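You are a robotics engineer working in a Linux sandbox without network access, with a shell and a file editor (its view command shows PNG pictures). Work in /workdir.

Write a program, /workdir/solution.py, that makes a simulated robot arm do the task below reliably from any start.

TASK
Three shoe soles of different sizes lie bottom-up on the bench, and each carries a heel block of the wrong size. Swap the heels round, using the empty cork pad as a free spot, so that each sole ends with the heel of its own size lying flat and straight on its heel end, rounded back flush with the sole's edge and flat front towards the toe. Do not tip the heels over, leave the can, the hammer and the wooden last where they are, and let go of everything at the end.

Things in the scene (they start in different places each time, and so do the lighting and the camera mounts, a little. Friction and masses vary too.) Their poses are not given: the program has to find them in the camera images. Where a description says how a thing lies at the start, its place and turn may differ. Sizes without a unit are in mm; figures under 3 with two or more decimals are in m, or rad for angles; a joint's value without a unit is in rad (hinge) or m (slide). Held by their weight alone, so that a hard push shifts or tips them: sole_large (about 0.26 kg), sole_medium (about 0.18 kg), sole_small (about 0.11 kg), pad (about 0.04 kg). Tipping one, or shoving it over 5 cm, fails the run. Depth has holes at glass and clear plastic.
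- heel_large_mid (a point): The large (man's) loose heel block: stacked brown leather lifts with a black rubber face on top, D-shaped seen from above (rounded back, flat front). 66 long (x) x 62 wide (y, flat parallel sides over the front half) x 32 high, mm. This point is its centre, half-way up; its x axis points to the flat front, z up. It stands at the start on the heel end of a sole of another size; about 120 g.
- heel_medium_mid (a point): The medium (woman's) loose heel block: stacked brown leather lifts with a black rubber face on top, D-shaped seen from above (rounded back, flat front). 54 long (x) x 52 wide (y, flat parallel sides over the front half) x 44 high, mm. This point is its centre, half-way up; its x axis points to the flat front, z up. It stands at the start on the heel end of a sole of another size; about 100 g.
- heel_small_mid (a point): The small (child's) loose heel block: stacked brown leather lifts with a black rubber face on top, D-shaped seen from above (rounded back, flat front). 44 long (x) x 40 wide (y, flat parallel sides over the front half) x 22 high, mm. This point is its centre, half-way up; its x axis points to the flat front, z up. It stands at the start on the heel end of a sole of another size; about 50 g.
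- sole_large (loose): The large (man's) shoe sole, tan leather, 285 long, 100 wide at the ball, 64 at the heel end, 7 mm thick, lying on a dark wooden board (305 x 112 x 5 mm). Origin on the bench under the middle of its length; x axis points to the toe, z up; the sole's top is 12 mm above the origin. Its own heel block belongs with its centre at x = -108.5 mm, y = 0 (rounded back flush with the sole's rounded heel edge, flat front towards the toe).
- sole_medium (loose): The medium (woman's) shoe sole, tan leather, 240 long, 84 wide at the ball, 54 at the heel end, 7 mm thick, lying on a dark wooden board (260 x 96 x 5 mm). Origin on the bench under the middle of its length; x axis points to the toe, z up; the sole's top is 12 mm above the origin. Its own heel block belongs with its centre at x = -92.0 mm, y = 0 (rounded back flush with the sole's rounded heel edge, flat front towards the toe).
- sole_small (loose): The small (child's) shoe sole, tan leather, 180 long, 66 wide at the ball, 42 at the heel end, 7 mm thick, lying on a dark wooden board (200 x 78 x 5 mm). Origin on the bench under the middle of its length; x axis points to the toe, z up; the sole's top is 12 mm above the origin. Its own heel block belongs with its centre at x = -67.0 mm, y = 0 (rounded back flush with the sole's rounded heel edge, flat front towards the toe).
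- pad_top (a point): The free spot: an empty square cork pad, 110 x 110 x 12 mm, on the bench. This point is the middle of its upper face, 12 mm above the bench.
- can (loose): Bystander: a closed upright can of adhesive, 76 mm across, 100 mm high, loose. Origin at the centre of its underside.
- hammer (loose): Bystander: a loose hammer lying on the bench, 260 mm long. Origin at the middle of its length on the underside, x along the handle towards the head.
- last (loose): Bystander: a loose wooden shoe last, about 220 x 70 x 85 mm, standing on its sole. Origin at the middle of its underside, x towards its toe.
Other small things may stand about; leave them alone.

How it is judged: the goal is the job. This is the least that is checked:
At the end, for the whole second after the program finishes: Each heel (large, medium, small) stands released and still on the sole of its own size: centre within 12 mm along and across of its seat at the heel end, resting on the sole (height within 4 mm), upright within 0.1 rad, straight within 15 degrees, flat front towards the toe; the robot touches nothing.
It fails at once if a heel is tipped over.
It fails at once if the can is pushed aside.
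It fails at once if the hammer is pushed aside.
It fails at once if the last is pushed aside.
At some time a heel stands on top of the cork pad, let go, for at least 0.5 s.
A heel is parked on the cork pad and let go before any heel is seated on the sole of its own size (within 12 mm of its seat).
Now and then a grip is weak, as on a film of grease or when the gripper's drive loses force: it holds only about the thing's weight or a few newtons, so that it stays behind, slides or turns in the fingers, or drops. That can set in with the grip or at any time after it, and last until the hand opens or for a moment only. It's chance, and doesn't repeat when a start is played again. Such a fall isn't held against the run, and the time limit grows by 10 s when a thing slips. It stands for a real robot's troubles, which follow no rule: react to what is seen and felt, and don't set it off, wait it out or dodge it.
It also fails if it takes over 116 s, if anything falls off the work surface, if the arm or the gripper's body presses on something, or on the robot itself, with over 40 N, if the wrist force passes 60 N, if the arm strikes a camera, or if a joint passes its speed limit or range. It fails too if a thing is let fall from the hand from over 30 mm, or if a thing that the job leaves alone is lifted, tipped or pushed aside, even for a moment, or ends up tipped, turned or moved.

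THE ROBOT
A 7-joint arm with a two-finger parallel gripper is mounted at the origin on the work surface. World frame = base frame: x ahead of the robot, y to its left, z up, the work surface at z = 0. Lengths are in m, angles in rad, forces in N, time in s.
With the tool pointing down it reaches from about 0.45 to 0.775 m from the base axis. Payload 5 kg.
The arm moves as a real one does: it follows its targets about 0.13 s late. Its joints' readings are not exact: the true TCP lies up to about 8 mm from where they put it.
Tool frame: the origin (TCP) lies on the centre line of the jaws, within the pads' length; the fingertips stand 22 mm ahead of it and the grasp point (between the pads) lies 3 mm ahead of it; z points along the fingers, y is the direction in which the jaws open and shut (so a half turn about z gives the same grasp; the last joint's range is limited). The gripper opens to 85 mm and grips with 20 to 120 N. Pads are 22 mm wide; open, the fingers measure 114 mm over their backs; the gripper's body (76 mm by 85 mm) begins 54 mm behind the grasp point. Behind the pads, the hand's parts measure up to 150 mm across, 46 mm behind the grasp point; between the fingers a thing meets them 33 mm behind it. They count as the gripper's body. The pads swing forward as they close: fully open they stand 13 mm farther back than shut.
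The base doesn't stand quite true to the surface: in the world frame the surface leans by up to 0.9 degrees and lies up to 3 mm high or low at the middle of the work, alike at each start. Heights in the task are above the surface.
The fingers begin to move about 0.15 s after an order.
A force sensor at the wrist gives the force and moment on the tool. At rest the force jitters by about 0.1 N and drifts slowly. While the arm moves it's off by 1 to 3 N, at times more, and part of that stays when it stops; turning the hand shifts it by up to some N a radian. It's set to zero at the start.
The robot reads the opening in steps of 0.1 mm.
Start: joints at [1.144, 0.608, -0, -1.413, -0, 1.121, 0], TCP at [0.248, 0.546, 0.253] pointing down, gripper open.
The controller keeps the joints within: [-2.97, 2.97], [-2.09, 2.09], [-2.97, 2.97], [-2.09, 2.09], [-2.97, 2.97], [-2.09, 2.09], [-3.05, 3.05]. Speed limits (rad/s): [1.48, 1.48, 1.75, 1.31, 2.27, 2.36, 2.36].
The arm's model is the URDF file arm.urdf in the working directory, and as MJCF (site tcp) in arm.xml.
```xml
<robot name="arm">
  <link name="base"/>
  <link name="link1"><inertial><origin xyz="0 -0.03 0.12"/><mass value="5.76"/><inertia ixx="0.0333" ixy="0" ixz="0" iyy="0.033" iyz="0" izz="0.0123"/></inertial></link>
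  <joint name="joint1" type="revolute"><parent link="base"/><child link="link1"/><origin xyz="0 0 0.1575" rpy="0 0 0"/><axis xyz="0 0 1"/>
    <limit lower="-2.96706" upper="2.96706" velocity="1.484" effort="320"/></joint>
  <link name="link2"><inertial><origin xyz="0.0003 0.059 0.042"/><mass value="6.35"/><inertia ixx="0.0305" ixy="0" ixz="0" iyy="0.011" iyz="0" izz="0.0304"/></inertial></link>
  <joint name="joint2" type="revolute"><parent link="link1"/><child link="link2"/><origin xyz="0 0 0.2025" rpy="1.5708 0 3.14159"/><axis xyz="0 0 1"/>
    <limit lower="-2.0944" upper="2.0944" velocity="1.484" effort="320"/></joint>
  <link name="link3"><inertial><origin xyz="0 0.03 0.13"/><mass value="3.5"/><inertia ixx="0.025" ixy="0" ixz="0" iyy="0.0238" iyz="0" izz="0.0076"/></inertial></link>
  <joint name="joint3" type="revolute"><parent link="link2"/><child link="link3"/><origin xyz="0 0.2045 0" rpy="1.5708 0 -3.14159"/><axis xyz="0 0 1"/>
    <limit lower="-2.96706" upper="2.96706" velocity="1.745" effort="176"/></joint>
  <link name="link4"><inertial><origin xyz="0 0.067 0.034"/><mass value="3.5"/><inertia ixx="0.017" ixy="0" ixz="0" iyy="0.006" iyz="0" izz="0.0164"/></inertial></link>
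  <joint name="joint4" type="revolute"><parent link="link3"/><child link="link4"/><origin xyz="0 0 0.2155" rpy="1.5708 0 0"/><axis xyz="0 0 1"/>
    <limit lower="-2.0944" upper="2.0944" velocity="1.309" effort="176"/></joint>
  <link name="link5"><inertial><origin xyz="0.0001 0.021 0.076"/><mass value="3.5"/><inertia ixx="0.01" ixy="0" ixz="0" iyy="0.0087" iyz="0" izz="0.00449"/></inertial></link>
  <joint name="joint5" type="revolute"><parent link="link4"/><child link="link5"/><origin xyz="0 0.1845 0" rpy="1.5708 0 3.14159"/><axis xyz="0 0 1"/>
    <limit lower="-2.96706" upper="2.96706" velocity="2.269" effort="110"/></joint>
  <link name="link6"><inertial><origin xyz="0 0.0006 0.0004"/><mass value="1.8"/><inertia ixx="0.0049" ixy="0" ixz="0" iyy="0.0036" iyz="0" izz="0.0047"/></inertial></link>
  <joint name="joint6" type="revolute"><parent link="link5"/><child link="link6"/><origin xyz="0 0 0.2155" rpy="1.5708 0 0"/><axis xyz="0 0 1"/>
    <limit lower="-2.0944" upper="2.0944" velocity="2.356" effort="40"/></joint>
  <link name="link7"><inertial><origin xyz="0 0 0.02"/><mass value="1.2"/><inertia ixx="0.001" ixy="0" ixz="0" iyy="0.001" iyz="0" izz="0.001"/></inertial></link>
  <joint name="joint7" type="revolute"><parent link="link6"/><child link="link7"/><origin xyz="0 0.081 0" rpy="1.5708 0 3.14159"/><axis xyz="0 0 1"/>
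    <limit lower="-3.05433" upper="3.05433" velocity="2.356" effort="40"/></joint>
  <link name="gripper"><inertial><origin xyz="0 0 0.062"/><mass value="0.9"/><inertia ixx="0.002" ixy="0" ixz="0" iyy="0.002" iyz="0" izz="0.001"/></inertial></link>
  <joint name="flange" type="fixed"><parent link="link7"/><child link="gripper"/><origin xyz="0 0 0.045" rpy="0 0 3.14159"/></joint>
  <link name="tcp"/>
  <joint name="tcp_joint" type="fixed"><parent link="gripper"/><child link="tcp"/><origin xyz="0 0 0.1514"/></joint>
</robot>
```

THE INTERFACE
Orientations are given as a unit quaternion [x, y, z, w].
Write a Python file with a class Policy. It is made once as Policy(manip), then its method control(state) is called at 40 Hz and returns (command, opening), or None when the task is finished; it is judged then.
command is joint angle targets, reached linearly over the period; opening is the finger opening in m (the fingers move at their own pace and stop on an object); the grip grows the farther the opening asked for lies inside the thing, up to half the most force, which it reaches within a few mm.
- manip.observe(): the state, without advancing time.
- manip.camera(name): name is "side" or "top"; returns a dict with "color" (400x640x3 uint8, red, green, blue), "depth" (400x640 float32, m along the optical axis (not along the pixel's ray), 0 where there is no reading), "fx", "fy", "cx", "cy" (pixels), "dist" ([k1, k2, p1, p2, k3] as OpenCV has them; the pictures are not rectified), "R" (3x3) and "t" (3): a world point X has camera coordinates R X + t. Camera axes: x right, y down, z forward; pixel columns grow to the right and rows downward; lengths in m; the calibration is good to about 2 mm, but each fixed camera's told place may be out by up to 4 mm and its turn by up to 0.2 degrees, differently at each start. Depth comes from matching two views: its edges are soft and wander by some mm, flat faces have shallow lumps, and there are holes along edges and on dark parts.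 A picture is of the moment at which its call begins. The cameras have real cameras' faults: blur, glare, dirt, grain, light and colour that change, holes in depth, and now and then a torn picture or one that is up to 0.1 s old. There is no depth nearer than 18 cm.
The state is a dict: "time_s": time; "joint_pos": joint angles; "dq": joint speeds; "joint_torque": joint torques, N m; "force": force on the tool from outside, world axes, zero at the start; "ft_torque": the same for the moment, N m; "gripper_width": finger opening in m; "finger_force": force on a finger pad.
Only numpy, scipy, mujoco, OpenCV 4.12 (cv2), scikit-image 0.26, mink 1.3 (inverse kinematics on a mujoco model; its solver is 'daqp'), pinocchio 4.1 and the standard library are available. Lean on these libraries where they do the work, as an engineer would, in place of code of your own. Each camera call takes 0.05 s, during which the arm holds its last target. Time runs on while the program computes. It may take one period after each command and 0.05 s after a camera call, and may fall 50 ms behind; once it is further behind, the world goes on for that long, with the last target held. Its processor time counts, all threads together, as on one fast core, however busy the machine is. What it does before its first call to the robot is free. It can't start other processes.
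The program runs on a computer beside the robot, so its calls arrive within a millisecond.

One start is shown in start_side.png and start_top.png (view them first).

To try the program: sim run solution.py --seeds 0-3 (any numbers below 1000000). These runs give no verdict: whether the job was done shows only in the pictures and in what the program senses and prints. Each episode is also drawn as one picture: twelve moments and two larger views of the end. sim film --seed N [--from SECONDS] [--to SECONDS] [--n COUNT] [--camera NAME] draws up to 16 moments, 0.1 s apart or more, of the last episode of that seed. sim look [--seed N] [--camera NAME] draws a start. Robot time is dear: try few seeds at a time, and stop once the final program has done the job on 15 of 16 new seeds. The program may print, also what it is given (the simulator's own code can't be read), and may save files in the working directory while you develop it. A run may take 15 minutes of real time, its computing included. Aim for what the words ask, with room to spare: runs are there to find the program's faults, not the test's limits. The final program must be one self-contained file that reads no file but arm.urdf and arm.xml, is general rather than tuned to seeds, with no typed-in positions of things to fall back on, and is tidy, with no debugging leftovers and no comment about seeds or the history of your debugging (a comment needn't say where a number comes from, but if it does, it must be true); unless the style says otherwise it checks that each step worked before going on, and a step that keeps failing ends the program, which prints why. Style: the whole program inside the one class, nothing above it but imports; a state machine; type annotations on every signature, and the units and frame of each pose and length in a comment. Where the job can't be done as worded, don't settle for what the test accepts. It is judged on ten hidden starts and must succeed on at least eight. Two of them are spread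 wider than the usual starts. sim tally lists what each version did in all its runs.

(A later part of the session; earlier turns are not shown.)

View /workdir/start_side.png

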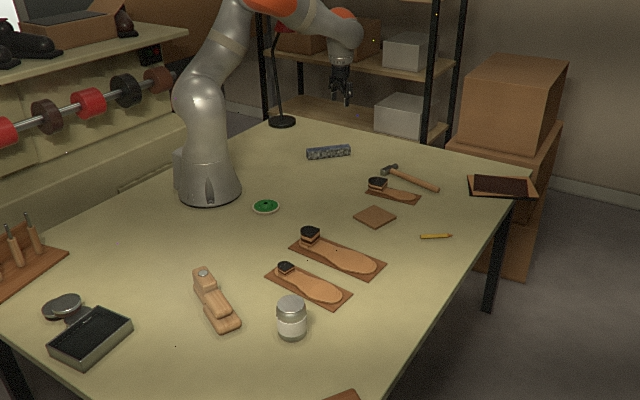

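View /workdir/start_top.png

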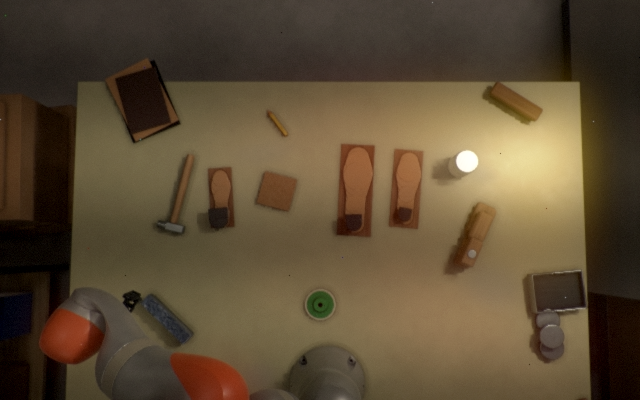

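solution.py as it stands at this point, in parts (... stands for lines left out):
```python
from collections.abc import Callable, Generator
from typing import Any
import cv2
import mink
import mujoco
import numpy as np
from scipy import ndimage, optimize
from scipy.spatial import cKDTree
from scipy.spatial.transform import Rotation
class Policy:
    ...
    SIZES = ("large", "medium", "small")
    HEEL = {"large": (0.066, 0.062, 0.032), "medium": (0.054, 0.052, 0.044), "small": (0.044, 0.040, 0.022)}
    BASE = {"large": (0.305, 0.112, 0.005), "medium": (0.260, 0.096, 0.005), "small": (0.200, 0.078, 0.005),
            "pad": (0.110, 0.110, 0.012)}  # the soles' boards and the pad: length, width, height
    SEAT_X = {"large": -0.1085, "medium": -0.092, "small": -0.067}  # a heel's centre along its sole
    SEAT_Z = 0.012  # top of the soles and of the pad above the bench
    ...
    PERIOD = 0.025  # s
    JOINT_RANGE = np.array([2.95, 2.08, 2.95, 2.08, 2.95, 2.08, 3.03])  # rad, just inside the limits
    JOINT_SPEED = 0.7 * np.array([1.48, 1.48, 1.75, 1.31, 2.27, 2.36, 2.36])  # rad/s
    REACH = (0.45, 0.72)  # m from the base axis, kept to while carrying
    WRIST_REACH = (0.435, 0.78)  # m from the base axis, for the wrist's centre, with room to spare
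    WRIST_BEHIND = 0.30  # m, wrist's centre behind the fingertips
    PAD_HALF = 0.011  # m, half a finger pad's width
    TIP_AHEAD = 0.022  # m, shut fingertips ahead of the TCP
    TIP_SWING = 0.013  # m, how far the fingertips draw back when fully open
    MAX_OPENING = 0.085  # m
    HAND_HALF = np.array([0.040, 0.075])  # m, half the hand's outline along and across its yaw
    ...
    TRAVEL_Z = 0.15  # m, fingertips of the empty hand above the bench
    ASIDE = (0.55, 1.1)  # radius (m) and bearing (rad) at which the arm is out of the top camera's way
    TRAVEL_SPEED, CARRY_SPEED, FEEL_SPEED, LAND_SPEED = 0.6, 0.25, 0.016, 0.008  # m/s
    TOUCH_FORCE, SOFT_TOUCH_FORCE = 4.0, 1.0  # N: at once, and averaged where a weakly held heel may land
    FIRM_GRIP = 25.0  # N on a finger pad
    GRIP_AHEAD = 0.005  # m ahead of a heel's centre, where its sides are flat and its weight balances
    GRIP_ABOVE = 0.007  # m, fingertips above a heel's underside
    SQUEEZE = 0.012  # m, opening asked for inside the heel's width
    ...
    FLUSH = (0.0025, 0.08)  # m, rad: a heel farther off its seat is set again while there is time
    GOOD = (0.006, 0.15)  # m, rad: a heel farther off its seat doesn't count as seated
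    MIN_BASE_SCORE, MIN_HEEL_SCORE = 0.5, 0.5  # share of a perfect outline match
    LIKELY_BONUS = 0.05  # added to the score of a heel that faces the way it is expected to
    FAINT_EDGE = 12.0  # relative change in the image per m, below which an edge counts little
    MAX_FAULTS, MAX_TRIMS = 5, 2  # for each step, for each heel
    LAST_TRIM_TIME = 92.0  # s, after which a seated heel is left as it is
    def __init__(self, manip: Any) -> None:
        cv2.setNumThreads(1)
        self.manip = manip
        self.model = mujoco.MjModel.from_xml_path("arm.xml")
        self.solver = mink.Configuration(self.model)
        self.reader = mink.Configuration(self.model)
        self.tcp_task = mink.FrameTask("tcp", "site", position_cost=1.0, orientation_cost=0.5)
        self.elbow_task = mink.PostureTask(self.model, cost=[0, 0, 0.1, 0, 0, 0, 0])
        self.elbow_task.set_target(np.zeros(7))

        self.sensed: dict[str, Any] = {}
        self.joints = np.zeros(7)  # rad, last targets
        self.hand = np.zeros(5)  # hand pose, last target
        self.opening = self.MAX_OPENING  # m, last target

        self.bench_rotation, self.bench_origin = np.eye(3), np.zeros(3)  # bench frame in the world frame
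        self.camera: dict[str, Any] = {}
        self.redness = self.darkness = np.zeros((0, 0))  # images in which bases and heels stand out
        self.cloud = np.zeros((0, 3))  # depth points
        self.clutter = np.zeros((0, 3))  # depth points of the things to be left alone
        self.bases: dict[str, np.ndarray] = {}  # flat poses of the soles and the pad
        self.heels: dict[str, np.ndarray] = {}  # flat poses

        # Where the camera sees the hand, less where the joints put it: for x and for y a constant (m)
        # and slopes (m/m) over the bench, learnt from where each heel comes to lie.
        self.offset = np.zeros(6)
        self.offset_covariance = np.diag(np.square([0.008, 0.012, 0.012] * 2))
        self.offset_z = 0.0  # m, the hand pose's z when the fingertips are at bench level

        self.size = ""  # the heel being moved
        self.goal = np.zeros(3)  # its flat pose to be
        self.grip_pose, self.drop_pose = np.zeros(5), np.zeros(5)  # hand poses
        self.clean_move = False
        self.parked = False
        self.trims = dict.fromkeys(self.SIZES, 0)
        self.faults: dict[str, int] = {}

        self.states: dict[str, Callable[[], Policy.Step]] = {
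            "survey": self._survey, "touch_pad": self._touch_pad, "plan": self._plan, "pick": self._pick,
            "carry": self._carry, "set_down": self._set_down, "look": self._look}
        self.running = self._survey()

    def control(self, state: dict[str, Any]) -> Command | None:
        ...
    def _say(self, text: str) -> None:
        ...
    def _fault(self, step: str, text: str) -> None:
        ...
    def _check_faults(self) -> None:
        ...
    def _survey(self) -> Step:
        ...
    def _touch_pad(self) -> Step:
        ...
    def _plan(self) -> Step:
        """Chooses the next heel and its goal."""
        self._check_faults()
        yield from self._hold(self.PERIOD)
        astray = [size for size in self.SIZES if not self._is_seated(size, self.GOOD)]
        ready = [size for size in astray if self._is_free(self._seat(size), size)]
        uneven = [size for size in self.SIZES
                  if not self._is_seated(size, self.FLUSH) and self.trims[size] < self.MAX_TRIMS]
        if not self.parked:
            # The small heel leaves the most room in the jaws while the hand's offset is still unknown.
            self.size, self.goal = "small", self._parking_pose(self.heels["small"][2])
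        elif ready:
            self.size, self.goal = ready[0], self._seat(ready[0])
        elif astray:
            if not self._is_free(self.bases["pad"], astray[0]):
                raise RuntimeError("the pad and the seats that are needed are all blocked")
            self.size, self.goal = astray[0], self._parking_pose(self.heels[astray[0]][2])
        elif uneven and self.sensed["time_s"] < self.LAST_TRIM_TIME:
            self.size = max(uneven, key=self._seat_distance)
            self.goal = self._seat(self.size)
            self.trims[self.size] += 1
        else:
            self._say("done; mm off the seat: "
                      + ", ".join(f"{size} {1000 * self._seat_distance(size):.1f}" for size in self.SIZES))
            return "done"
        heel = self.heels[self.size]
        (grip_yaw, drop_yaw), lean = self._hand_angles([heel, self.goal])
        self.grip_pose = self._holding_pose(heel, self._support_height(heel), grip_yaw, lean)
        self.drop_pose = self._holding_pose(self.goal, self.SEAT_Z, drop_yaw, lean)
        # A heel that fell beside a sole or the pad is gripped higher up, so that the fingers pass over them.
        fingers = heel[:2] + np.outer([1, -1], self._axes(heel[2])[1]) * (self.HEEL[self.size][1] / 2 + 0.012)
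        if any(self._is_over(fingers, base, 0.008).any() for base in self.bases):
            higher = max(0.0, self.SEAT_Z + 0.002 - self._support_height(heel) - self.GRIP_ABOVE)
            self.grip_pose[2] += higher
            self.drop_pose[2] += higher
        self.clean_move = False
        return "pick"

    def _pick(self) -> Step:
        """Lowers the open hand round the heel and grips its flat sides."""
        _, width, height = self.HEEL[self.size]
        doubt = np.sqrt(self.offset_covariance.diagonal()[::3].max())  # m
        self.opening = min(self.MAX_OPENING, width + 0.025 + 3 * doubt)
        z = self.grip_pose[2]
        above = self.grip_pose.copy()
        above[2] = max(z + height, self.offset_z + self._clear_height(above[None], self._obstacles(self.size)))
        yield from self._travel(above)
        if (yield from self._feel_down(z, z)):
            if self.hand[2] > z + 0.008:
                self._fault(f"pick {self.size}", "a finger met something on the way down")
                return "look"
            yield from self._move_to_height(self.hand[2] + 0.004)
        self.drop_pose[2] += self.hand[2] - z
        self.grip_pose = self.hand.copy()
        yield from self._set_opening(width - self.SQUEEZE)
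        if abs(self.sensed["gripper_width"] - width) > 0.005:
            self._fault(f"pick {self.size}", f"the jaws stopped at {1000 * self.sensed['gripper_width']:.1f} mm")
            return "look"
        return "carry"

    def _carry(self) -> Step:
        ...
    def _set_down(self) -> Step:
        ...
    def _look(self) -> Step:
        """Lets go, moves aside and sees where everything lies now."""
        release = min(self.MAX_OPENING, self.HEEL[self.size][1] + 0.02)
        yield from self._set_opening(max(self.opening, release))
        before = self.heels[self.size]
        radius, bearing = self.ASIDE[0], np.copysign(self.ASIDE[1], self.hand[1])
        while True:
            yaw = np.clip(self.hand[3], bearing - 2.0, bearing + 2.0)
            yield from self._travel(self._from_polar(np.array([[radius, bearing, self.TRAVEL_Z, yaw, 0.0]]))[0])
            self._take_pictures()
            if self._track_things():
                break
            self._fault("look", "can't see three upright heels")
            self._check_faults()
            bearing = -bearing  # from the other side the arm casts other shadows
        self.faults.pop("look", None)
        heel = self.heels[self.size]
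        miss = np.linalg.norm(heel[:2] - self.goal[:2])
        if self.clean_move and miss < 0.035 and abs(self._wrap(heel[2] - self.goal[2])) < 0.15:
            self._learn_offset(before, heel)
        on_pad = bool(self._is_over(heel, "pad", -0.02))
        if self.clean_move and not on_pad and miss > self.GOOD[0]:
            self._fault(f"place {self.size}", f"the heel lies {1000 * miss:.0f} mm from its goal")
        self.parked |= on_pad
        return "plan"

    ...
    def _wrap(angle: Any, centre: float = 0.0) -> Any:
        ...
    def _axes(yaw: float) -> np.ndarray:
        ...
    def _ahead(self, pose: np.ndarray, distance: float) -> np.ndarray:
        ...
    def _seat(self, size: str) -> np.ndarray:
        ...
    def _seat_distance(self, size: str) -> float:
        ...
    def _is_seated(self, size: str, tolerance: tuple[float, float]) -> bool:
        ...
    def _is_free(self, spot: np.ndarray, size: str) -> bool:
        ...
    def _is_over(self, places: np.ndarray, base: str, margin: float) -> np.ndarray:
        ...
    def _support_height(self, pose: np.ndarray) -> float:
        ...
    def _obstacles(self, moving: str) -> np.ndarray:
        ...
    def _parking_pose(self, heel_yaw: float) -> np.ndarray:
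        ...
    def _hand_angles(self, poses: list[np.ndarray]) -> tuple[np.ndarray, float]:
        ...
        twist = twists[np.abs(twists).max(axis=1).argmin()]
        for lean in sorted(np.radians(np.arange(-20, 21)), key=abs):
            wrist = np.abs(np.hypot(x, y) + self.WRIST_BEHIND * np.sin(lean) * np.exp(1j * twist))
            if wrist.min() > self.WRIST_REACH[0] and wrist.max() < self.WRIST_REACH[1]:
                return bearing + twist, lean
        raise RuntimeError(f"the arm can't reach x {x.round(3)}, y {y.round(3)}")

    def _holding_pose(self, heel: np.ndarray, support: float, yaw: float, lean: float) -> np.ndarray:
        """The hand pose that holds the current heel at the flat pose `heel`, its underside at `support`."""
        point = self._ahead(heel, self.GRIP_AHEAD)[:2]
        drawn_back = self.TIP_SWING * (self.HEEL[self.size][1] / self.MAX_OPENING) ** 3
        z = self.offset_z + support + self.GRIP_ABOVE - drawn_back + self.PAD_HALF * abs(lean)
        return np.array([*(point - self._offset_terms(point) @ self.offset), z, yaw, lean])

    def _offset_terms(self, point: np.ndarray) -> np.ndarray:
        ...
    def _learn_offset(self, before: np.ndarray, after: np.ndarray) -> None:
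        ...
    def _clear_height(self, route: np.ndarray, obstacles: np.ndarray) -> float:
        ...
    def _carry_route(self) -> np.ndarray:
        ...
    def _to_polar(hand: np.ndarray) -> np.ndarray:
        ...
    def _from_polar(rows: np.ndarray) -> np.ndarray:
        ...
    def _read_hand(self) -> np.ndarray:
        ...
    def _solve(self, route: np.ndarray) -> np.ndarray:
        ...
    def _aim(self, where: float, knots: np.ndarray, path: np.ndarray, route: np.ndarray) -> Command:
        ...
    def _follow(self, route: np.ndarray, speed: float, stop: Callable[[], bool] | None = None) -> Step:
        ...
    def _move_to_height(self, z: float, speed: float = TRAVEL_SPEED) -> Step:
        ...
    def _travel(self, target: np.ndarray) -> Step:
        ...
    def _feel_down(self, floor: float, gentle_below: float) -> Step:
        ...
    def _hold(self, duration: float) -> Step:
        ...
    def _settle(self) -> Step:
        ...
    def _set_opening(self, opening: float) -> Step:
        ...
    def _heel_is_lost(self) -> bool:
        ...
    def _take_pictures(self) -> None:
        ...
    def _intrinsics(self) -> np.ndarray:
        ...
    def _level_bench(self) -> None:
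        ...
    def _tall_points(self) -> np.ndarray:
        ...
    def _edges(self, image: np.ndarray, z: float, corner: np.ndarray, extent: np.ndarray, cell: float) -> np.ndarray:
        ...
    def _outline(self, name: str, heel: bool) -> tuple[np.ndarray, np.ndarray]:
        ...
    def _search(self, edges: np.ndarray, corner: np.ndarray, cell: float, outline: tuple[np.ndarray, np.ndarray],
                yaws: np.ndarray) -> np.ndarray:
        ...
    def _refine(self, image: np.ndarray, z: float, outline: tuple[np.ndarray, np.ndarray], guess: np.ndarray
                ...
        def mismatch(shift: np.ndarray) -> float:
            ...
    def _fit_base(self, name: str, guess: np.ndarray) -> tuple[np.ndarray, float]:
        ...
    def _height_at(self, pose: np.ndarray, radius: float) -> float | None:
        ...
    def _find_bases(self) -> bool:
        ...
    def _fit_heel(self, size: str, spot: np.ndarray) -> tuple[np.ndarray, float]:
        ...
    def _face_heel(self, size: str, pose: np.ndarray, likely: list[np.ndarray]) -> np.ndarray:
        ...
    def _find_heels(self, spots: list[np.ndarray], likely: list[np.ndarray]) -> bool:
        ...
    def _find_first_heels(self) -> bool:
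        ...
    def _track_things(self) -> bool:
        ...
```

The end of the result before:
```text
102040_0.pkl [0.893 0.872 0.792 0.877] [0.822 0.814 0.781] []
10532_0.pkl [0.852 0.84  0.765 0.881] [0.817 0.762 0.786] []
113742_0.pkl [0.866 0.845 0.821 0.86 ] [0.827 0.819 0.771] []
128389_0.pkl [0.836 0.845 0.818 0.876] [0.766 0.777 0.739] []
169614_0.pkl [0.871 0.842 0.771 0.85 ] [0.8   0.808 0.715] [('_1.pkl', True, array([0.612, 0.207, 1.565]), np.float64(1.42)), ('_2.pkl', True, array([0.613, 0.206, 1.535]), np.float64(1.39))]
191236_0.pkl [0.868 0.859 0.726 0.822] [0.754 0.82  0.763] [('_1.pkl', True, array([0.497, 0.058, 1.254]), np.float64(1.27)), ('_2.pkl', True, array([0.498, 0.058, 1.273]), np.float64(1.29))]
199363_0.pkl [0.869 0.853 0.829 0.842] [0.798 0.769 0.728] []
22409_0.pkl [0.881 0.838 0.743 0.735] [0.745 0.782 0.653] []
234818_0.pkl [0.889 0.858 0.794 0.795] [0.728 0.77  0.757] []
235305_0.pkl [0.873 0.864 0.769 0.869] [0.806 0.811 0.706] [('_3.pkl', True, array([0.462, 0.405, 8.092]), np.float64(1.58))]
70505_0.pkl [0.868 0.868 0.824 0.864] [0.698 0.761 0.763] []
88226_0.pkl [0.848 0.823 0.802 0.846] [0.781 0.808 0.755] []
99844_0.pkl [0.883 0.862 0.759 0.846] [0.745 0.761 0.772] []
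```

```bash
cd /workdir; mkdir -p data/old; mv data/r_169614* data/r_191236* data/old; cat solution.py devtail.py inj.py > dev_inj.py; time sim run dev_inj.py --seeds 9,10,13,14
```

```text
seed 9: ran (91.07 s, 3.57 s of it while the program computed)
  peaks (forces smoothed over 0.04 s; joint_speed as a share of its limit): {'wrist_N': 21.86, 'joint_speed': 0.7}
  printed:
    tag 191236
    {'large': [[604.0, -218.0], 4], 'medium': [[527.0, -7.0], 6], 'small': [[599.0, 351.0], -7], 'pad': [[545.0, 176.0], 24]} {'medium': ['large'], 'small': ['medium'], 'large': ['small']}
    [ 12.7 s] INJECT drop small at [494.7  57.7]
    [ 15.5 s]   small miss [-119.1   45. ] -16.8deg off [0. 0. 0. 0. 0. 0.] oz 15.0 lean 0 basemove 0.5 
    [ 27.1 s]   small miss [-3.7  2.8] 1.9deg off [0. 0. 0. 0. 0. 0.] oz 15.0 lean 0 basemove 0.5 land 1.2 w 38.2 ff 61 carryz 38
    [ 42.5 s]   medium miss [-1.2  0.2] -0.7deg off [-0.1 -0.  -0.1  2.8 -0.3  0.9] oz 15.0 lean 0 basemove 0.3 land -0.4 w 51.4 ff 63 carryz 60
    [ 51.5 s] INJECT drop large at [650.8 151.5]
    [ 54.2 s]   large miss [180.4 369.9] 39.1deg off [ 0.9  1.6 -4.4  3.  -0.6 -0.7] oz 15.0 lean 0 basemove 1.1 land -0.4 w 51.4 ff 63 carryz 60
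    [ 68.0 s]   large miss [-6.1  1.1] -2.5deg off [ 0.9  1.6 -4.4  3.  -0.6 -0.7] oz 15.0 lean 0 basemove 0.2 land -1.0 w 61.2 ff 66 carryz 48
    [ 68.0 s] place large: the heel lies 6 mm from its goal
    [ 78.0 s]   large miss [ 0.1 -0.7] 1.8deg off [-0.8 14.2  2.9  4.2  6.8 -1.4] oz 15.0 lean 0 basemove 0.3 land 0.6 w 61.1 ff 65 carryz 27
    [ 89.3 s]   small miss [-1.1  0.3] -1.7deg off [-0.9 14.5  2.8  3.8  6.4 -0.7] oz 15.0 lean 0 basemove 0.3 land 1.4 w 38.8 ff 60 carryz 38
    [ 89.8 s] done; mm off the seat: large 1.2, medium 1.0, small 1.0
seed 10: ran (102.98 s, 3.51 s of it while the program computed)
  peaks (forces smoothed over 0.04 s; joint_speed as a share of its limit): {'wrist_N': 20.22, 'joint_speed': 0.7}
  printed:
    tag 169614
    {'large': [[511.0, -149.0], -5], 'medium': [[666.0, 10.0], 5], 'small': [[522.0, -362.0], -2], 'pad': [[609.0, 286.0], 84]} {'small': ['medium'], 'medium': ['large'], 'large': ['small']}
    [ 13.2 s] INJECT drop small at [614.  204.9]
    [ 15.8 s]   small miss [-78.5   8.1] -8.2deg off [0. 0. 0. 0. 0. 0.] oz 1.5 lean 0 basemove 1.8 
    [ 21.5 s] carry small: the grip is weak; putting the heel back
    [ 23.5 s] the small heel landed 6 mm early
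    [ 26.2 s]   small miss [0.6 4.1] 0.1deg off [0. 0. 0. 0. 0. 0.] oz 1.5 lean 0 basemove 0.6 land 6.2 w 38.2 ff 66 carryz 38
    [ 37.1 s]   small miss [-1.3 -1. ] 1.6deg off [-3.7 -0.2 -1.8  0.   0.   0. ] oz 1.5 lean 0 basemove 0.9 land 0.7 w 38.6 ff 60 carryz 38
    [ 46.6 s] INJECT drop medium at [495.7 -85.3]
    [ 49.3 s]   medium miss [-92.9 -68.8] -54.4deg off [-3.8 -0.2  1.   0.  -0.  -7.6] oz 1.5 lean 3 basemove 2.1 land 0.7 w 38.6 ff 60 carryz 38
    [ 62.2 s]   large miss [-1.2  3. ] 1.1deg off [-3.8 -0.2  1.   0.  -0.  -7.6] oz 1.5 lean 2 basemove 0.6 land -1.1 w 61.1 ff 65 carryz 48
    [ 76.3 s]   medium miss [ 2.8 -1.5] -0.7deg off [-3.   0.7 -1.9  2.7 -1.  -8.1] oz 1.5 lean 0 basemove 2.1 land 1.0 w 54.2 ff 60 carryz 60
    [ 89.9 s]   small miss [1.2 0.2] 0.6deg off [-3.   0.7 -1.9  2.7 -1.  -8.1] oz 1.5 lean 0 basemove 2.1 land 0.8 w 38.6 ff 60 carryz 38
    [101.2 s]   medium miss [ 0.1 -0. ] 0.9deg off [-2.8 -0.4 -2.4  2.4 -1.6 -9.2] oz 1.5 lean 0 basemove 2.1 land 0.4 w 51.4 ff 63 carryz 27
    [101.7 s] done; mm off the seat: large 3.2, medium 0.1, small 0.7
seed 13: ran (92.19 s, 3.14 s of it while the program computed)
  peaks (forces smoothed over 0.04 s; joint_speed as a share of its limit): {'wrist_N': 20.4, 'joint_speed': 0.7}
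  printed:
    tag 152766
    {'large': [[532.0, -262.0], -3], 'medium': [[657.0, -56.0], -7], 'small': [[561.0, 123.0], 4], 'pad': [[598.0, 270.0], 84]} {'small': ['medium'], 'medium': ['large'], 'large': ['small']}
    [ 12.8 s] INJECT drop small at [606.3 131.1]
    [ 15.5 s]   small miss [-137.2  -35.8] -52.9deg off [0. 0. 0. 0. 0. 0.] oz 5.9 lean 0 basemove 0.2 
    [ 27.4 s]   small miss [-0.5 -1.1] 0.7deg off [0. 0. 0. 0. 0. 0.] oz 5.9 lean 0 basemove 0.2 land 1.0 w 38.5 ff 61 carryz 38
    [ 37.2 s] INJECT drop medium at [ 537.3 -122.6]
    [ 39.9 s]   medium miss [-25.5 -78.7] -15.3deg off [-1.2 -0.  -1.1  0.8  0.   0.3] oz 5.9 lean 0 basemove 0.3 land 1.0 w 38.5 ff 61 carryz 38
    [ 53.8 s]   large miss [0.5 3.3] -0.8deg off [-1.2 -0.  -1.1  0.8  0.   0.3] oz 5.9 lean 0 basemove 0.2 land 0.7 w 60.9 ff 66 carryz 48
    [ 67.3 s]   medium miss [-0.7  1.4] -2.3deg off [-0.6 -0.8 -2.8  2.  -2.2 -5.6] oz 5.9 lean 0 basemove 0.2 land 0.6 w 51.1 ff 63 carryz 60
    [ 79.7 s]   small miss [-2.   0.6] -0.4deg off [-0.8 -3.7 -2.7  2.9  1.  -6. ] oz 5.9 lean 0 basemove 0.3 land -0.6 w 38.6 ff 60 carryz 38
    [ 90.4 s]   large miss [-0.2 -0.6] 1.2deg off [-2.1  2.1 -3.4  2.8 -0.8 -6.3] oz 5.9 lean 0 basemove 0.2 land 0.6 w 60.9 ff 65 carryz 27
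    [ 90.9 s] done; mm off the seat: large 0.9, medium 1.1, small 2.5
seed 14: ran (95.87 s, 3.24 s of it while the program computed)
  peaks (forces smoothed over 0.04 s; joint_speed as a share of its limit): {'wrist_N': 18.43, 'joint_speed': 0.7}
  printed:
    tag 106283
    {'large': [[699.0, -133.0], 5], 'medium': [[647.0, 173.0], 3], 'small': [[497.0, -356.0], -5], 'pad': [[505.0, 393.0], 88]} {'medium': ['large'], 'large': ['small'], 'small': ['medium']}
    [ 16.8 s]   small miss [9.  9.4] -0.4deg off [0. 0. 0. 0. 0. 0.] oz -2.2 lean 0 basemove 0.1 land 1.4 w 38.3 ff 61 carryz 38
    [ 25.9 s] INJECT drop medium at [609.1 -65.3]
    [ 28.8 s]   medium miss [  31.7 -230. ] 14.4deg off [-6.8  1.1 -5.7  1.4 -0.2  1.2] oz -2.2 lean 0 basemove 0.2 land 1.4 w 38.3 ff 61 carryz 38
    [ 37.6 s] INJECT drop large at [ 570.1 -203.8]
    [ 40.2 s]   large miss [-38.  -54.5] -21.0deg off [-6.8  1.1 -5.7  1.4 -0.2  1.2] oz -2.2 lean 0 basemove 0.5 land 1.4 w 38.3 ff 61 carryz 38
    [ 51.3 s] the large heel landed 7 mm early
    [ 54.0 s]   large miss [0.9 7.4] 0.0deg off [-6.8  1.1 -5.7  1.4 -0.2  1.2] oz -2.2 lean 0 basemove 0.4 land 7.2 w 64.3 ff 64 carryz 78
    [ 59.8 s] pick large: a finger met something on the way down
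    [ 62.1 s]   large miss [0.6 6.8] 1.5deg off [-6.8  1.1 -5.7  1.4 -0.2  1.2] oz -2.2 lean 0 basemove 0.1 land 7.2 w 64.3 ff 64 carryz 78
    [ 67.8 s] pick large: a finger met something on the way down
    [ 70.0 s]   large miss [0.1 7.2] 0.6deg off [-6.8  1.1 -5.7  1.4 -0.2  1.2] oz -2.2 lean 0 basemove 0.2 land 7.2 w 64.3 ff 64 carryz 78
    [ 75.8 s] pick large: a finger met something on the way down
    [ 78.1 s]   large miss [0.4 6.9] 1.0deg off [-6.8  1.1 -5.7  1.4 -0.2  1.2] oz -2.2 lean 0 basemove 0.2 land 7.2 w 64.3 ff 64 carryz 78
    [ 83.8 s] pick large: a finger met something on the way down
    [ 86.0 s]   large miss [0.8 6.9] 0.7deg off [-6.8  1.1 -5.7  1.4 -0.2  1.2] oz -2.2 lean 0 basemove 0.2 land 7.2 w 64.3 ff 64 carryz 78
    [ 91.9 s] pick large: a finger met something on the way down
    [ 94.1 s]   large miss [0.6 6.9] 1.2deg off [-6.8  1.1 -5.7  1.4 -0.2  1.2] oz -2.2 lean 0 basemove 0.2 land 7.2 w 64.3 ff 64 carryz 78
    [ 94.1 s] giving up: 'pick large' failed 5 times
seed 9 drawn, picture: /workdir/pics/film_27_9.png
seed 10 drawn, picture: /workdir/pics/film_27_10.png
seed 13 drawn, picture: /workdir/pics/film_27_13.png
seed 14 drawn, picture: /workdir/pics/film_27_14.png
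4 run

real	2m27.659s
user	0m0.031s
sys	0m0.008s
```

```bash
cd /workdir; cat > ed.py <<'E'
s=open('solution.py').read()
def R(a,b):
    global s
    assert s.count(a)==1,(a,s.count(a)); s=s.replace(a,b)
R('''        elif ready:
            self.size, self.goal = ready[0], self._seat(ready[0])
''','''        elif ready:
            # A heel that was dropped is fetched first, so that it is in no other's way.
            self.size = self.size if self.size in ready else ready[0]
            self.goal = self._seat(self.size)
''')
a=s.index("        heel = self.heels[self.size]\n        (grip_yaw"); b=s.index('        self.clean_move = False\n        return "pick"')
body=s[a:b]
s=s[:a]+"        self._plan_hand_poses()\n"+s[b:]
R("    def _holding_pose(",'''    def _plan_hand_poses(self) -> None:
        """Sets the hand poses at which the current heel is gripped and let go."""
'''+body+'''        # After a failed pick the hand tries a little to one side, then to the other.
        misses = self.faults.get(f"pick {self.size}", 0)
        self.grip_pose[:2] += self._axes(heel[2])[1] * 0.004 * ((misses + 1) // 2) * (-1) ** misses

    def _holding_pose(''')
R('''            return "look"
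        return "carry"
''','''            return "look"
        self.faults.pop(f"pick {self.size}", None)
        return "carry"
''')
R("        self.clean_move = False\n        self.parked","        self.clean_move = False  # the heel was held by its sides all the way to the goal\n        self.parked")
open('solution.py','w').write(s)
E
python ed.py; awk 'length>120{print FILENAME": "FNR}' solution.py; sed -n 1,400p solution.py
```

```text
from collections.abc import Callable, Generator
from typing import Any

import cv2
import mink
import mujoco
import numpy as np
from scipy import ndimage, optimize
from scipy.spatial import cKDTree
from scipy.spatial.transform import Rotation


class Policy:
    """Puts each of three heel blocks on the sole of its own size, by way of a cork pad.

    States: survey -> touch_pad -> plan -> pick -> carry -> set_down -> look -> plan ...
    A state is a generator that yields one command a period and returns the next state's name.
    A step that goes wrong leads to `look`, and the next move is planned from what is seen.

    Lengths are in m, angles in rad, forces in N, times in s. Unless a comment says otherwise,
    poses are in the bench frame: the world frame, tilted and raised so that the bench top is z = 0.
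      flat pose: [x, y, yaw] of a thing's centre and x axis.
      hand pose: [x, y, z, yaw, lean] of the shut fingertips as the joint readings place them. The jaws
                 move square to the yaw direction; the wrist leans that way from straight above.
    """

    Command = tuple[np.ndarray, float]  # joint targets (rad), finger opening (m)
    Step = Generator[Command, None, Any]

    # The things (m, each in its own frame).
    SIZES = ("large", "medium", "small")
    HEEL = {"large": (0.066, 0.062, 0.032), "medium": (0.054, 0.052, 0.044), "small": (0.044, 0.040, 0.022)}
    BASE = {"large": (0.305, 0.112, 0.005), "medium": (0.260, 0.096, 0.005), "small": (0.200, 0.078, 0.005),
            "pad": (0.110, 0.110, 0.012)}  # the soles' boards and the pad: length, width, height
    SEAT_X = {"large": -0.1085, "medium": -0.092, "small": -0.067}  # a heel's centre along its sole
    SEAT_Z = 0.012  # top of the soles and of the pad above the bench

    # The robot.
    PERIOD = 0.025  # s
    JOINT_RANGE = np.array([2.95, 2.08, 2.95, 2.08, 2.95, 2.08, 3.03])  # rad, just inside the limits
    JOINT_SPEED = 0.7 * np.array([1.48, 1.48, 1.75, 1.31, 2.27, 2.36, 2.36])  # rad/s
    REACH = (0.45, 0.72)  # m from the base axis, kept to while carrying
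    WRIST_REACH = (0.435, 0.78)  # m from the base axis, for the wrist's centre, with room to spare
    WRIST_BEHIND = 0.30  # m, wrist's centre behind the fingertips
    PAD_HALF = 0.011  # m, half a finger pad's width
    TIP_AHEAD = 0.022  # m, shut fingertips ahead of the TCP
    TIP_SWING = 0.013  # m, how far the fingertips draw back when fully open
    MAX_OPENING = 0.085  # m
    HAND_HALF = np.array([0.040, 0.075])  # m, half the hand's outline along and across its yaw

    # Motion.
    TRAVEL_Z = 0.15  # m, fingertips of the empty hand above the bench
    ASIDE = (0.55, 1.1)  # radius (m) and bearing (rad) at which the arm is out of the top camera's way
    TRAVEL_SPEED, CARRY_SPEED, FEEL_SPEED, LAND_SPEED = 0.6, 0.25, 0.016, 0.008  # m/s
    TOUCH_FORCE, SOFT_TOUCH_FORCE = 4.0, 1.0  # N: at once, and averaged where a weakly held heel may land
    FIRM_GRIP = 25.0  # N on a finger pad
    GRIP_AHEAD = 0.005  # m ahead of a heel's centre, where its sides are flat and its weight balances
    GRIP_ABOVE = 0.007  # m, fingertips above a heel's underside
    SQUEEZE = 0.012  # m, opening asked for inside the heel's width

    # Checks.
    FLUSH = (0.0025, 0.08)  # m, rad: a heel farther off its seat is set again while there is time
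    GOOD = (0.006, 0.15)  # m, rad: a heel farther off its seat doesn't count as seated
    MIN_BASE_SCORE, MIN_HEEL_SCORE = 0.5, 0.5  # share of a perfect outline match
    LIKELY_BONUS = 0.05  # added to the score of a heel that faces the way it is expected to
    FAINT_EDGE = 12.0  # relative change in the image per m, below which an edge counts little
    MAX_FAULTS, MAX_TRIMS = 5, 2  # for each step, for each heel
    LAST_TRIM_TIME = 92.0  # s, after which a seated heel is left as it is

    def __init__(self, manip: Any) -> None:
        cv2.setNumThreads(1)
        self.manip = manip
        self.model = mujoco.MjModel.from_xml_path("arm.xml")
        self.solver = mink.Configuration(self.model)
        self.reader = mink.Configuration(self.model)
        self.tcp_task = mink.FrameTask("tcp", "site", position_cost=1.0, orientation_cost=0.5)
        self.elbow_task = mink.PostureTask(self.model, cost=[0, 0, 0.1, 0, 0, 0, 0])
        self.elbow_task.set_target(np.zeros(7))

        self.sensed: dict[str, Any] = {}
        self.joints = np.zeros(7)  # rad, last targets
        self.hand = np.zeros(5)  # hand pose, last target
        self.opening = self.MAX_OPENING  # m, last target

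        self.bench_rotation, self.bench_origin = np.eye(3), np.zeros(3)  # bench frame in the world frame
        self.camera: dict[str, Any] = {}
        self.redness = self.darkness = np.zeros((0, 0))  # images in which bases and heels stand out
        self.cloud = np.zeros((0, 3))  # depth points
        self.clutter = np.zeros((0, 3))  # depth points of the things to be left alone
        self.bases: dict[str, np.ndarray] = {}  # flat poses of the soles and the pad
        self.heels: dict[str, np.ndarray] = {}  # flat poses

        # Where the camera sees the hand, less where the joints put it: for x and for y a constant (m)
        # and slopes (m/m) over the bench, learnt from where each heel comes to lie.
        self.offset = np.zeros(6)
        self.offset_covariance = np.diag(np.square([0.008, 0.012, 0.012] * 2))
        self.offset_z = 0.0  # m, the hand pose's z when the fingertips are at bench level

        self.size = ""  # the heel being moved
        self.goal = np.zeros(3)  # its flat pose to be
        self.grip_pose, self.drop_pose = np.zeros(5), np.zeros(5)  # hand poses
        self.clean_move = False  # the heel was held by its sides all the way to the goal
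        self.parked = False
        self.trims = dict.fromkeys(self.SIZES, 0)
        self.faults: dict[str, int] = {}

        self.states: dict[str, Callable[[], Policy.Step]] = {
            "survey": self._survey, "touch_pad": self._touch_pad, "plan": self._plan, "pick": self._pick,
            "carry": self._carry, "set_down": self._set_down, "look": self._look}
        self.running = self._survey()

    def control(self, state: dict[str, Any]) -> Command | None:
        self.sensed = state
        while True:
            try:
                return next(self.running)
            except StopIteration as finished:
                if finished.value == "done":
                    return None
                self.running = self.states[finished.value]()
            except RuntimeError as reason:
                self._say(f"giving up: {reason}")
                return None

    def _say(self, text: str) -> None:
        print(f"[{self.sensed['time_s']:5.1f} s] {text}")

    def _fault(self, step: str, text: str) -> None:
        """Notes a failed step; too many of the same step end the program at its next plan or look."""
        self.faults[step] = self.faults.get(step, 0) + 1
        self._say(f"{step}: {text}")

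    def _check_faults(self) -> None:
        for step, count in self.faults.items():
            if count >= self.MAX_FAULTS:
                raise RuntimeError(f"'{step}' failed {count} times")

    # ---------------------------------------------------------------- states

    def _survey(self) -> Step:
        """Finds the bench, the soles, the pad, the heels and whatever else stands about."""
        self._check_faults()
        self.joints = np.array(self.sensed["joint_pos"])
        self._take_pictures()
        self._level_bench()
        found = self._find_bases() and self._find_first_heels()
        self.hand = self._read_hand()
        yield from self._hold(self.PERIOD)
        if not found:
            self._fault("survey", "can't make out three soles with heels and the pad")
            yield from self._hold(0.5)
            return "survey"
        self.clutter = self._tall_points()
        for size, heel in self.heels.items():
            apart = np.linalg.norm(self.clutter[:, :2] - heel[:2], axis=1) > 0.7 * self.HEEL[size][0] + 0.01
            self.clutter = self.clutter[apart]
        return "touch_pad"

    def _touch_pad(self) -> Step:
        """Feels for the pad with shut fingers, to tie the arm's heights to the bench."""
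        self._check_faults()
        self.opening = 0.0
        spot = self._parking_pose(0.0)
        (yaw,), lean = self._hand_angles([spot])
        yield from self._travel(np.array([*spot[:2], self.SEAT_Z + 0.032, yaw, lean]))
        if not (yield from self._feel_down(self.SEAT_Z - 0.02, self.SEAT_Z - 0.02)):
            self._fault("touch pad", "felt nothing")
            return "touch_pad"
        self.offset_z = self.hand[2] - self.SEAT_Z - self.PAD_HALF * abs(lean)
        return "plan"

    def _plan(self) -> Step:
        """Chooses the next heel and its goal."""
        self._check_faults()
        yield from self._hold(self.PERIOD)
        astray = [size for size in self.SIZES if not self._is_seated(size, self.GOOD)]
        ready = [size for size in astray if self._is_free(self._seat(size), size)]
        uneven = [size for size in self.SIZES
                  if not self._is_seated(size, self.FLUSH) and self.trims[size] < self.MAX_TRIMS]
        if not self.parked:
            # The small heel leaves the most room in the jaws while the hand's offset is still unknown.
            self.size, self.goal = "small", self._parking_pose(self.heels["small"][2])
        elif ready:
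            # A heel that was dropped is fetched first, so that it is in no other's way.
            self.size = self.size if self.size in ready else ready[0]
            self.goal = self._seat(self.size)
        elif astray:
            if not self._is_free(self.bases["pad"], astray[0]):
                raise RuntimeError("the pad and the seats that are needed are all blocked")
            self.size, self.goal = astray[0], self._parking_pose(self.heels[astray[0]][2])
        elif uneven and self.sensed["time_s"] < self.LAST_TRIM_TIME:
            self.size = max(uneven, key=self._seat_distance)
            self.goal = self._seat(self.size)
            self.trims[self.size] += 1
        else:
            self._say("done; mm off the seat: "
                      + ", ".join(f"{size} {1000 * self._seat_distance(size):.1f}" for size in self.SIZES))
            return "done"
        self._plan_hand_poses()
        self.clean_move = False
        return "pick"

    def _pick(self) -> Step:
        """Lowers the open hand round the heel and grips its flat sides."""
        _, width, height = self.HEEL[self.size]
        doubt = np.sqrt(self.offset_covariance.diagonal()[::3].max())  # m
        self.opening = min(self.MAX_OPENING, width + 0.025 + 3 * doubt)
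        z = self.grip_pose[2]
        above = self.grip_pose.copy()
        above[2] = max(z + height, self.offset_z + self._clear_height(above[None], self._obstacles(self.size)))
        yield from self._travel(above)
        if (yield from self._feel_down(z, z)):
            if self.hand[2] > z + 0.008:
                self._fault(f"pick {self.size}", "a finger met something on the way down")
                return "look"
            yield from self._move_to_height(self.hand[2] + 0.004)
        self.drop_pose[2] += self.hand[2] - z
        self.grip_pose = self.hand.copy()
        yield from self._set_opening(width - self.SQUEEZE)
        if abs(self.sensed["gripper_width"] - width) > 0.005:
            self._fault(f"pick {self.size}", f"the jaws stopped at {1000 * self.sensed['gripper_width']:.1f} mm")
            return "look"
        self.faults.pop(f"pick {self.size}", None)
        return "carry"

    def _carry(self) -> Step:
        """Lifts the heel and takes it to above its goal, stopping at once if it leaves the fingers."""
        route = self._carry_route()
        yield from self._move_to_height(route[0, 2], self.CARRY_SPEED)
        yield from self._settle()
        if self.sensed["finger_force"] < self.FIRM_GRIP and not self._heel_is_lost():
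            self._fault(f"carry {self.size}", "the grip is weak; putting the heel back")
            self.goal, self.drop_pose = self.heels[self.size], self.grip_pose
            return "set_down"
        yield from self._follow(route, self.CARRY_SPEED, self._heel_is_lost)
        yield from self._settle()
        if self._heel_is_lost():
            self._fault(f"carry {self.size}", "the heel slipped from the fingers")
            return "look"
        return "set_down"

    def _set_down(self) -> Step:
        """Lowers the heel until it is felt to stand."""
        z = self.drop_pose[2]
        touched = yield from self._feel_down(z - 0.008, z + 0.004)
        if self._heel_is_lost():
            self._fault(f"set down {self.size}", "the heel slipped from the fingers")
            return "look"
        if not touched:
            self._fault(f"set down {self.size}", "the heel was not felt to land")
        elif self.hand[2] > z + 0.005:
            self._say(f"the {self.size} heel landed {1000 * (self.hand[2] - z):.0f} mm early")
        # Jaws wider than the heel's width mean that it is held front to back.
        self.clean_move = self.sensed["gripper_width"] < self.HEEL[self.size][1] + 0.0008
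        return "look"

    def _look(self) -> Step:
        """Lets go, moves aside and sees where everything lies now."""
        release = min(self.MAX_OPENING, self.HEEL[self.size][1] + 0.02)
        yield from self._set_opening(max(self.opening, release))
        before = self.heels[self.size]
        radius, bearing = self.ASIDE[0], np.copysign(self.ASIDE[1], self.hand[1])
        while True:
            yaw = np.clip(self.hand[3], bearing - 2.0, bearing + 2.0)
            yield from self._travel(self._from_polar(np.array([[radius, bearing, self.TRAVEL_Z, yaw, 0.0]]))[0])
            self._take_pictures()
            if self._track_things():
                break
            self._fault("look", "can't see three upright heels")
            self._check_faults()
            bearing = -bearing  # from the other side the arm casts other shadows
        self.faults.pop("look", None)
        heel = self.heels[self.size]
        miss = np.linalg.norm(heel[:2] - self.goal[:2])
        if self.clean_move and miss < 0.035 and abs(self._wrap(heel[2] - self.goal[2])) < 0.15:
            self._learn_offset(before, heel)
        on_pad = bool(self._is_over(heel, "pad", -0.02))
        if self.clean_move and not on_pad and miss > self.GOOD[0]:
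            self._fault(f"place {self.size}", f"the heel lies {1000 * miss:.0f} mm from its goal")
        self.parked |= on_pad
        return "plan"

    # ---------------------------------------------------------------- layout

    @staticmethod
    def _wrap(angle: Any, centre: float = 0.0) -> Any:
        """The angle, or array of angles, brought by whole turns to within a half turn of `centre`."""
        return centre + (angle - centre + np.pi) % (2 * np.pi) - np.pi

    @staticmethod
    def _axes(yaw: float) -> np.ndarray:
        """Rows: the x and y axes of a frame turned by `yaw`."""
        return np.array([[np.cos(yaw), np.sin(yaw)], [-np.sin(yaw), np.cos(yaw)]])

    def _ahead(self, pose: np.ndarray, distance: float) -> np.ndarray:
        """A flat pose moved `distance` along its own x axis."""
        return pose + np.append(distance * self._axes(pose[2])[0], 0.0)

    def _seat(self, size: str) -> np.ndarray:
        """The flat pose in which a heel belongs."""
        return self._ahead(self.bases[size], self.SEAT_X[size])

    def _seat_distance(self, size: str) -> float:
        return float(np.linalg.norm((self.heels[size] - self._seat(size))[:2]))

    def _is_seated(self, size: str, tolerance: tuple[float, float]) -> bool:
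        turn = self._wrap(self.heels[size][2] - self.bases[size][2])
        return self._seat_distance(size) < tolerance[0] and abs(turn) < tolerance[1]

    def _is_free(self, spot: np.ndarray, size: str) -> bool:
        """Whether the other heels leave room for this one and the fingers at the flat pose `spot`."""
        return all(np.linalg.norm((heel - spot)[:2]) > 0.07 for other, heel in self.heels.items() if other != size)

    def _is_over(self, places: np.ndarray, base: str, margin: float) -> np.ndarray:
        """Whether each place [x, y, ...] lies within a board's or the pad's outline, grown by `margin`."""
        local = (places[..., :2] - self.bases[base][:2]) @ self._axes(self.bases[base][2]).T
        return np.all(np.abs(local) < np.array(self.BASE[base][:2]) / 2 + margin, axis=-1)

    def _support_height(self, pose: np.ndarray) -> float:
        """Height of a heel's underside at this flat pose; over a board's rim it lies aslant, half-way up."""
        if any(self._is_over(pose, base, -0.012) for base in self.bases):
            return self.SEAT_Z
        return self.SEAT_Z / 2 if any(self._is_over(pose, base, 0.015) for base in self.bases) else 0.0

    def _obstacles(self, moving: str) -> np.ndarray:
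        """Points [x, y, z] on top of everything tall but the heel `moving`."""
        points = [self.clutter[self.clutter[:, 2] > 0.016]]
        for size, heel in self.heels.items():
            if size != moving:
                rim = self._outline(size, True)[0] @ self._axes(heel[2]) + heel[:2]
                points.append(np.column_stack([rim, np.full(len(rim), self.SEAT_Z + self.HEEL[size][2])]))
        return np.vstack(points)

    def _parking_pose(self, heel_yaw: float) -> np.ndarray:
        """A flat pose on the pad with room for the hand, if possible a quarter turn from `heel_yaw`:
        where a heel lands after such a turn shows the hand's offset in both directions."""
        pad = self.bases["pad"]
        points = self._obstacles("")[:, :2] - pad[:2]
        turns = np.radians(np.arange(-130, 131, 10))
        merits = []
        for turn in turns:
            outside = np.abs(points @ self._axes(heel_yaw + turn).T) - self.HAND_HALF
            room = outside.max(axis=1).min()
            twist = abs(self._wrap(heel_yaw + turn - np.arctan2(pad[1], pad[0])))
            merits.append(min(room, 0.03) + 0.01 * abs(np.sin(turn)) - 0.0005 * twist)
        return np.array([pad[0], pad[1], heel_yaw + turns[np.argmax(merits)]])

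    def _hand_angles(self, poses: list[np.ndarray]) -> tuple[np.ndarray, float]:
        """The hand's yaws at a heel's flat poses, for the one of the two like grips that twists the wrist
        less, and the least lean that brings all of them within reach."""
        x, y, yaw = np.transpose(poses)
        bearing = np.arctan2(y, x)
        twists = np.array([self._wrap(yaw + flip - bearing) for flip in (0.0, np.pi)]).clip(-3.0, 3.0)
        twist = twists[np.abs(twists).max(axis=1).argmin()]
        for lean in sorted(np.radians(np.arange(-20, 21)), key=abs):
            wrist = np.abs(np.hypot(x, y) + self.WRIST_BEHIND * np.sin(lean) * np.exp(1j * twist))
            if wrist.min() > self.WRIST_REACH[0] and wrist.max() < self.WRIST_REACH[1]:
                return bearing + twist, lean
        raise RuntimeError(f"the arm can't reach x {x.round(3)}, y {y.round(3)}")

    def _plan_hand_poses(self) -> None:
        """Sets the hand poses at which the current heel is gripped and let go."""
        heel = self.heels[self.size]
        (grip_yaw, drop_yaw), lean = self._hand_angles([heel, self.goal])
        self.grip_pose = self._holding_pose(heel, self._support_height(heel), grip_yaw, lean)
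        self.drop_pose = self._holding_pose(self.goal, self.SEAT_Z, drop_yaw, lean)
        # A heel that fell beside a sole or the pad is gripped higher up, so that the fingers pass over them.
        fingers = heel[:2] + np.outer([1, -1], self._axes(heel[2])[1]) * (self.HEEL[self.size][1] / 2 + 0.012)
        if any(self._is_over(fingers, base, 0.008).any() for base in self.bases):
            higher = max(0.0, self.SEAT_Z + 0.002 - self._support_height(heel) - self.GRIP_ABOVE)
            self.grip_pose[2] += higher
            self.drop_pose[2] += higher
        # After a failed pick the hand tries a little to one side, then to the other.
        misses = self.faults.get(f"pick {self.size}", 0)
        self.grip_pose[:2] += self._axes(heel[2])[1] * 0.004 * ((misses + 1) // 2) * (-1) ** misses

    def _holding_pose(self, heel: np.ndarray, support: float, yaw: float, lean: float) -> np.ndarray:
        """The hand pose that holds the current heel at the flat pose `heel`, its underside at `support`."""
        point = self._ahead(heel, self.GRIP_AHEAD)[:2]
        drawn_back = self.TIP_SWING * (self.HEEL[self.size][1] / self.MAX_OPENING) ** 3
        z = self.offset_z + support + self.GRIP_ABOVE - drawn_back + self.PAD_HALF * abs(lean)
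        return np.array([*(point - self._offset_terms(point) @ self.offset), z, yaw, lean])

    def _offset_terms(self, point: np.ndarray) -> np.ndarray:
        """The matrix that turns `self.offset` into the hand's [x, y] offset at this point."""
        return np.kron(np.eye(2), [1.0, point[0] - np.mean(self.REACH), point[1]])

    def _learn_offset(self, before: np.ndarray, after: np.ndarray) -> None:
        """Kalman update from a heel's flat poses before and after a move. The jaws centre the heel
        across, so of the offset at the grip only the part along the heel is carried to the goal."""
        grip, drop = self.grip_pose[:2], self.drop_pose[:2]
        carried = np.outer(self._axes(self.goal[2])[0], self._axes(before[2])[0])
        seen = after[:2] - drop - carried @ (before[:2] - grip)
        terms = self._offset_terms(drop) - carried @ self._offset_terms(grip)
        covariance = self.offset_covariance + np.eye(6) * 0.001 ** 2
        gain = covariance @ terms.T @ np.linalg.inv(terms @ covariance @ terms.T + np.eye(2) * 0.001 ** 2)
        self.offset = self.offset + gain @ (seen - terms @ self.offset)
        self.offset_covariance = (np.eye(6) - gain @ terms) @ covariance

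    def _clear_height(self, route: np.ndarray, obstacles: np.ndarray) -> float:
```

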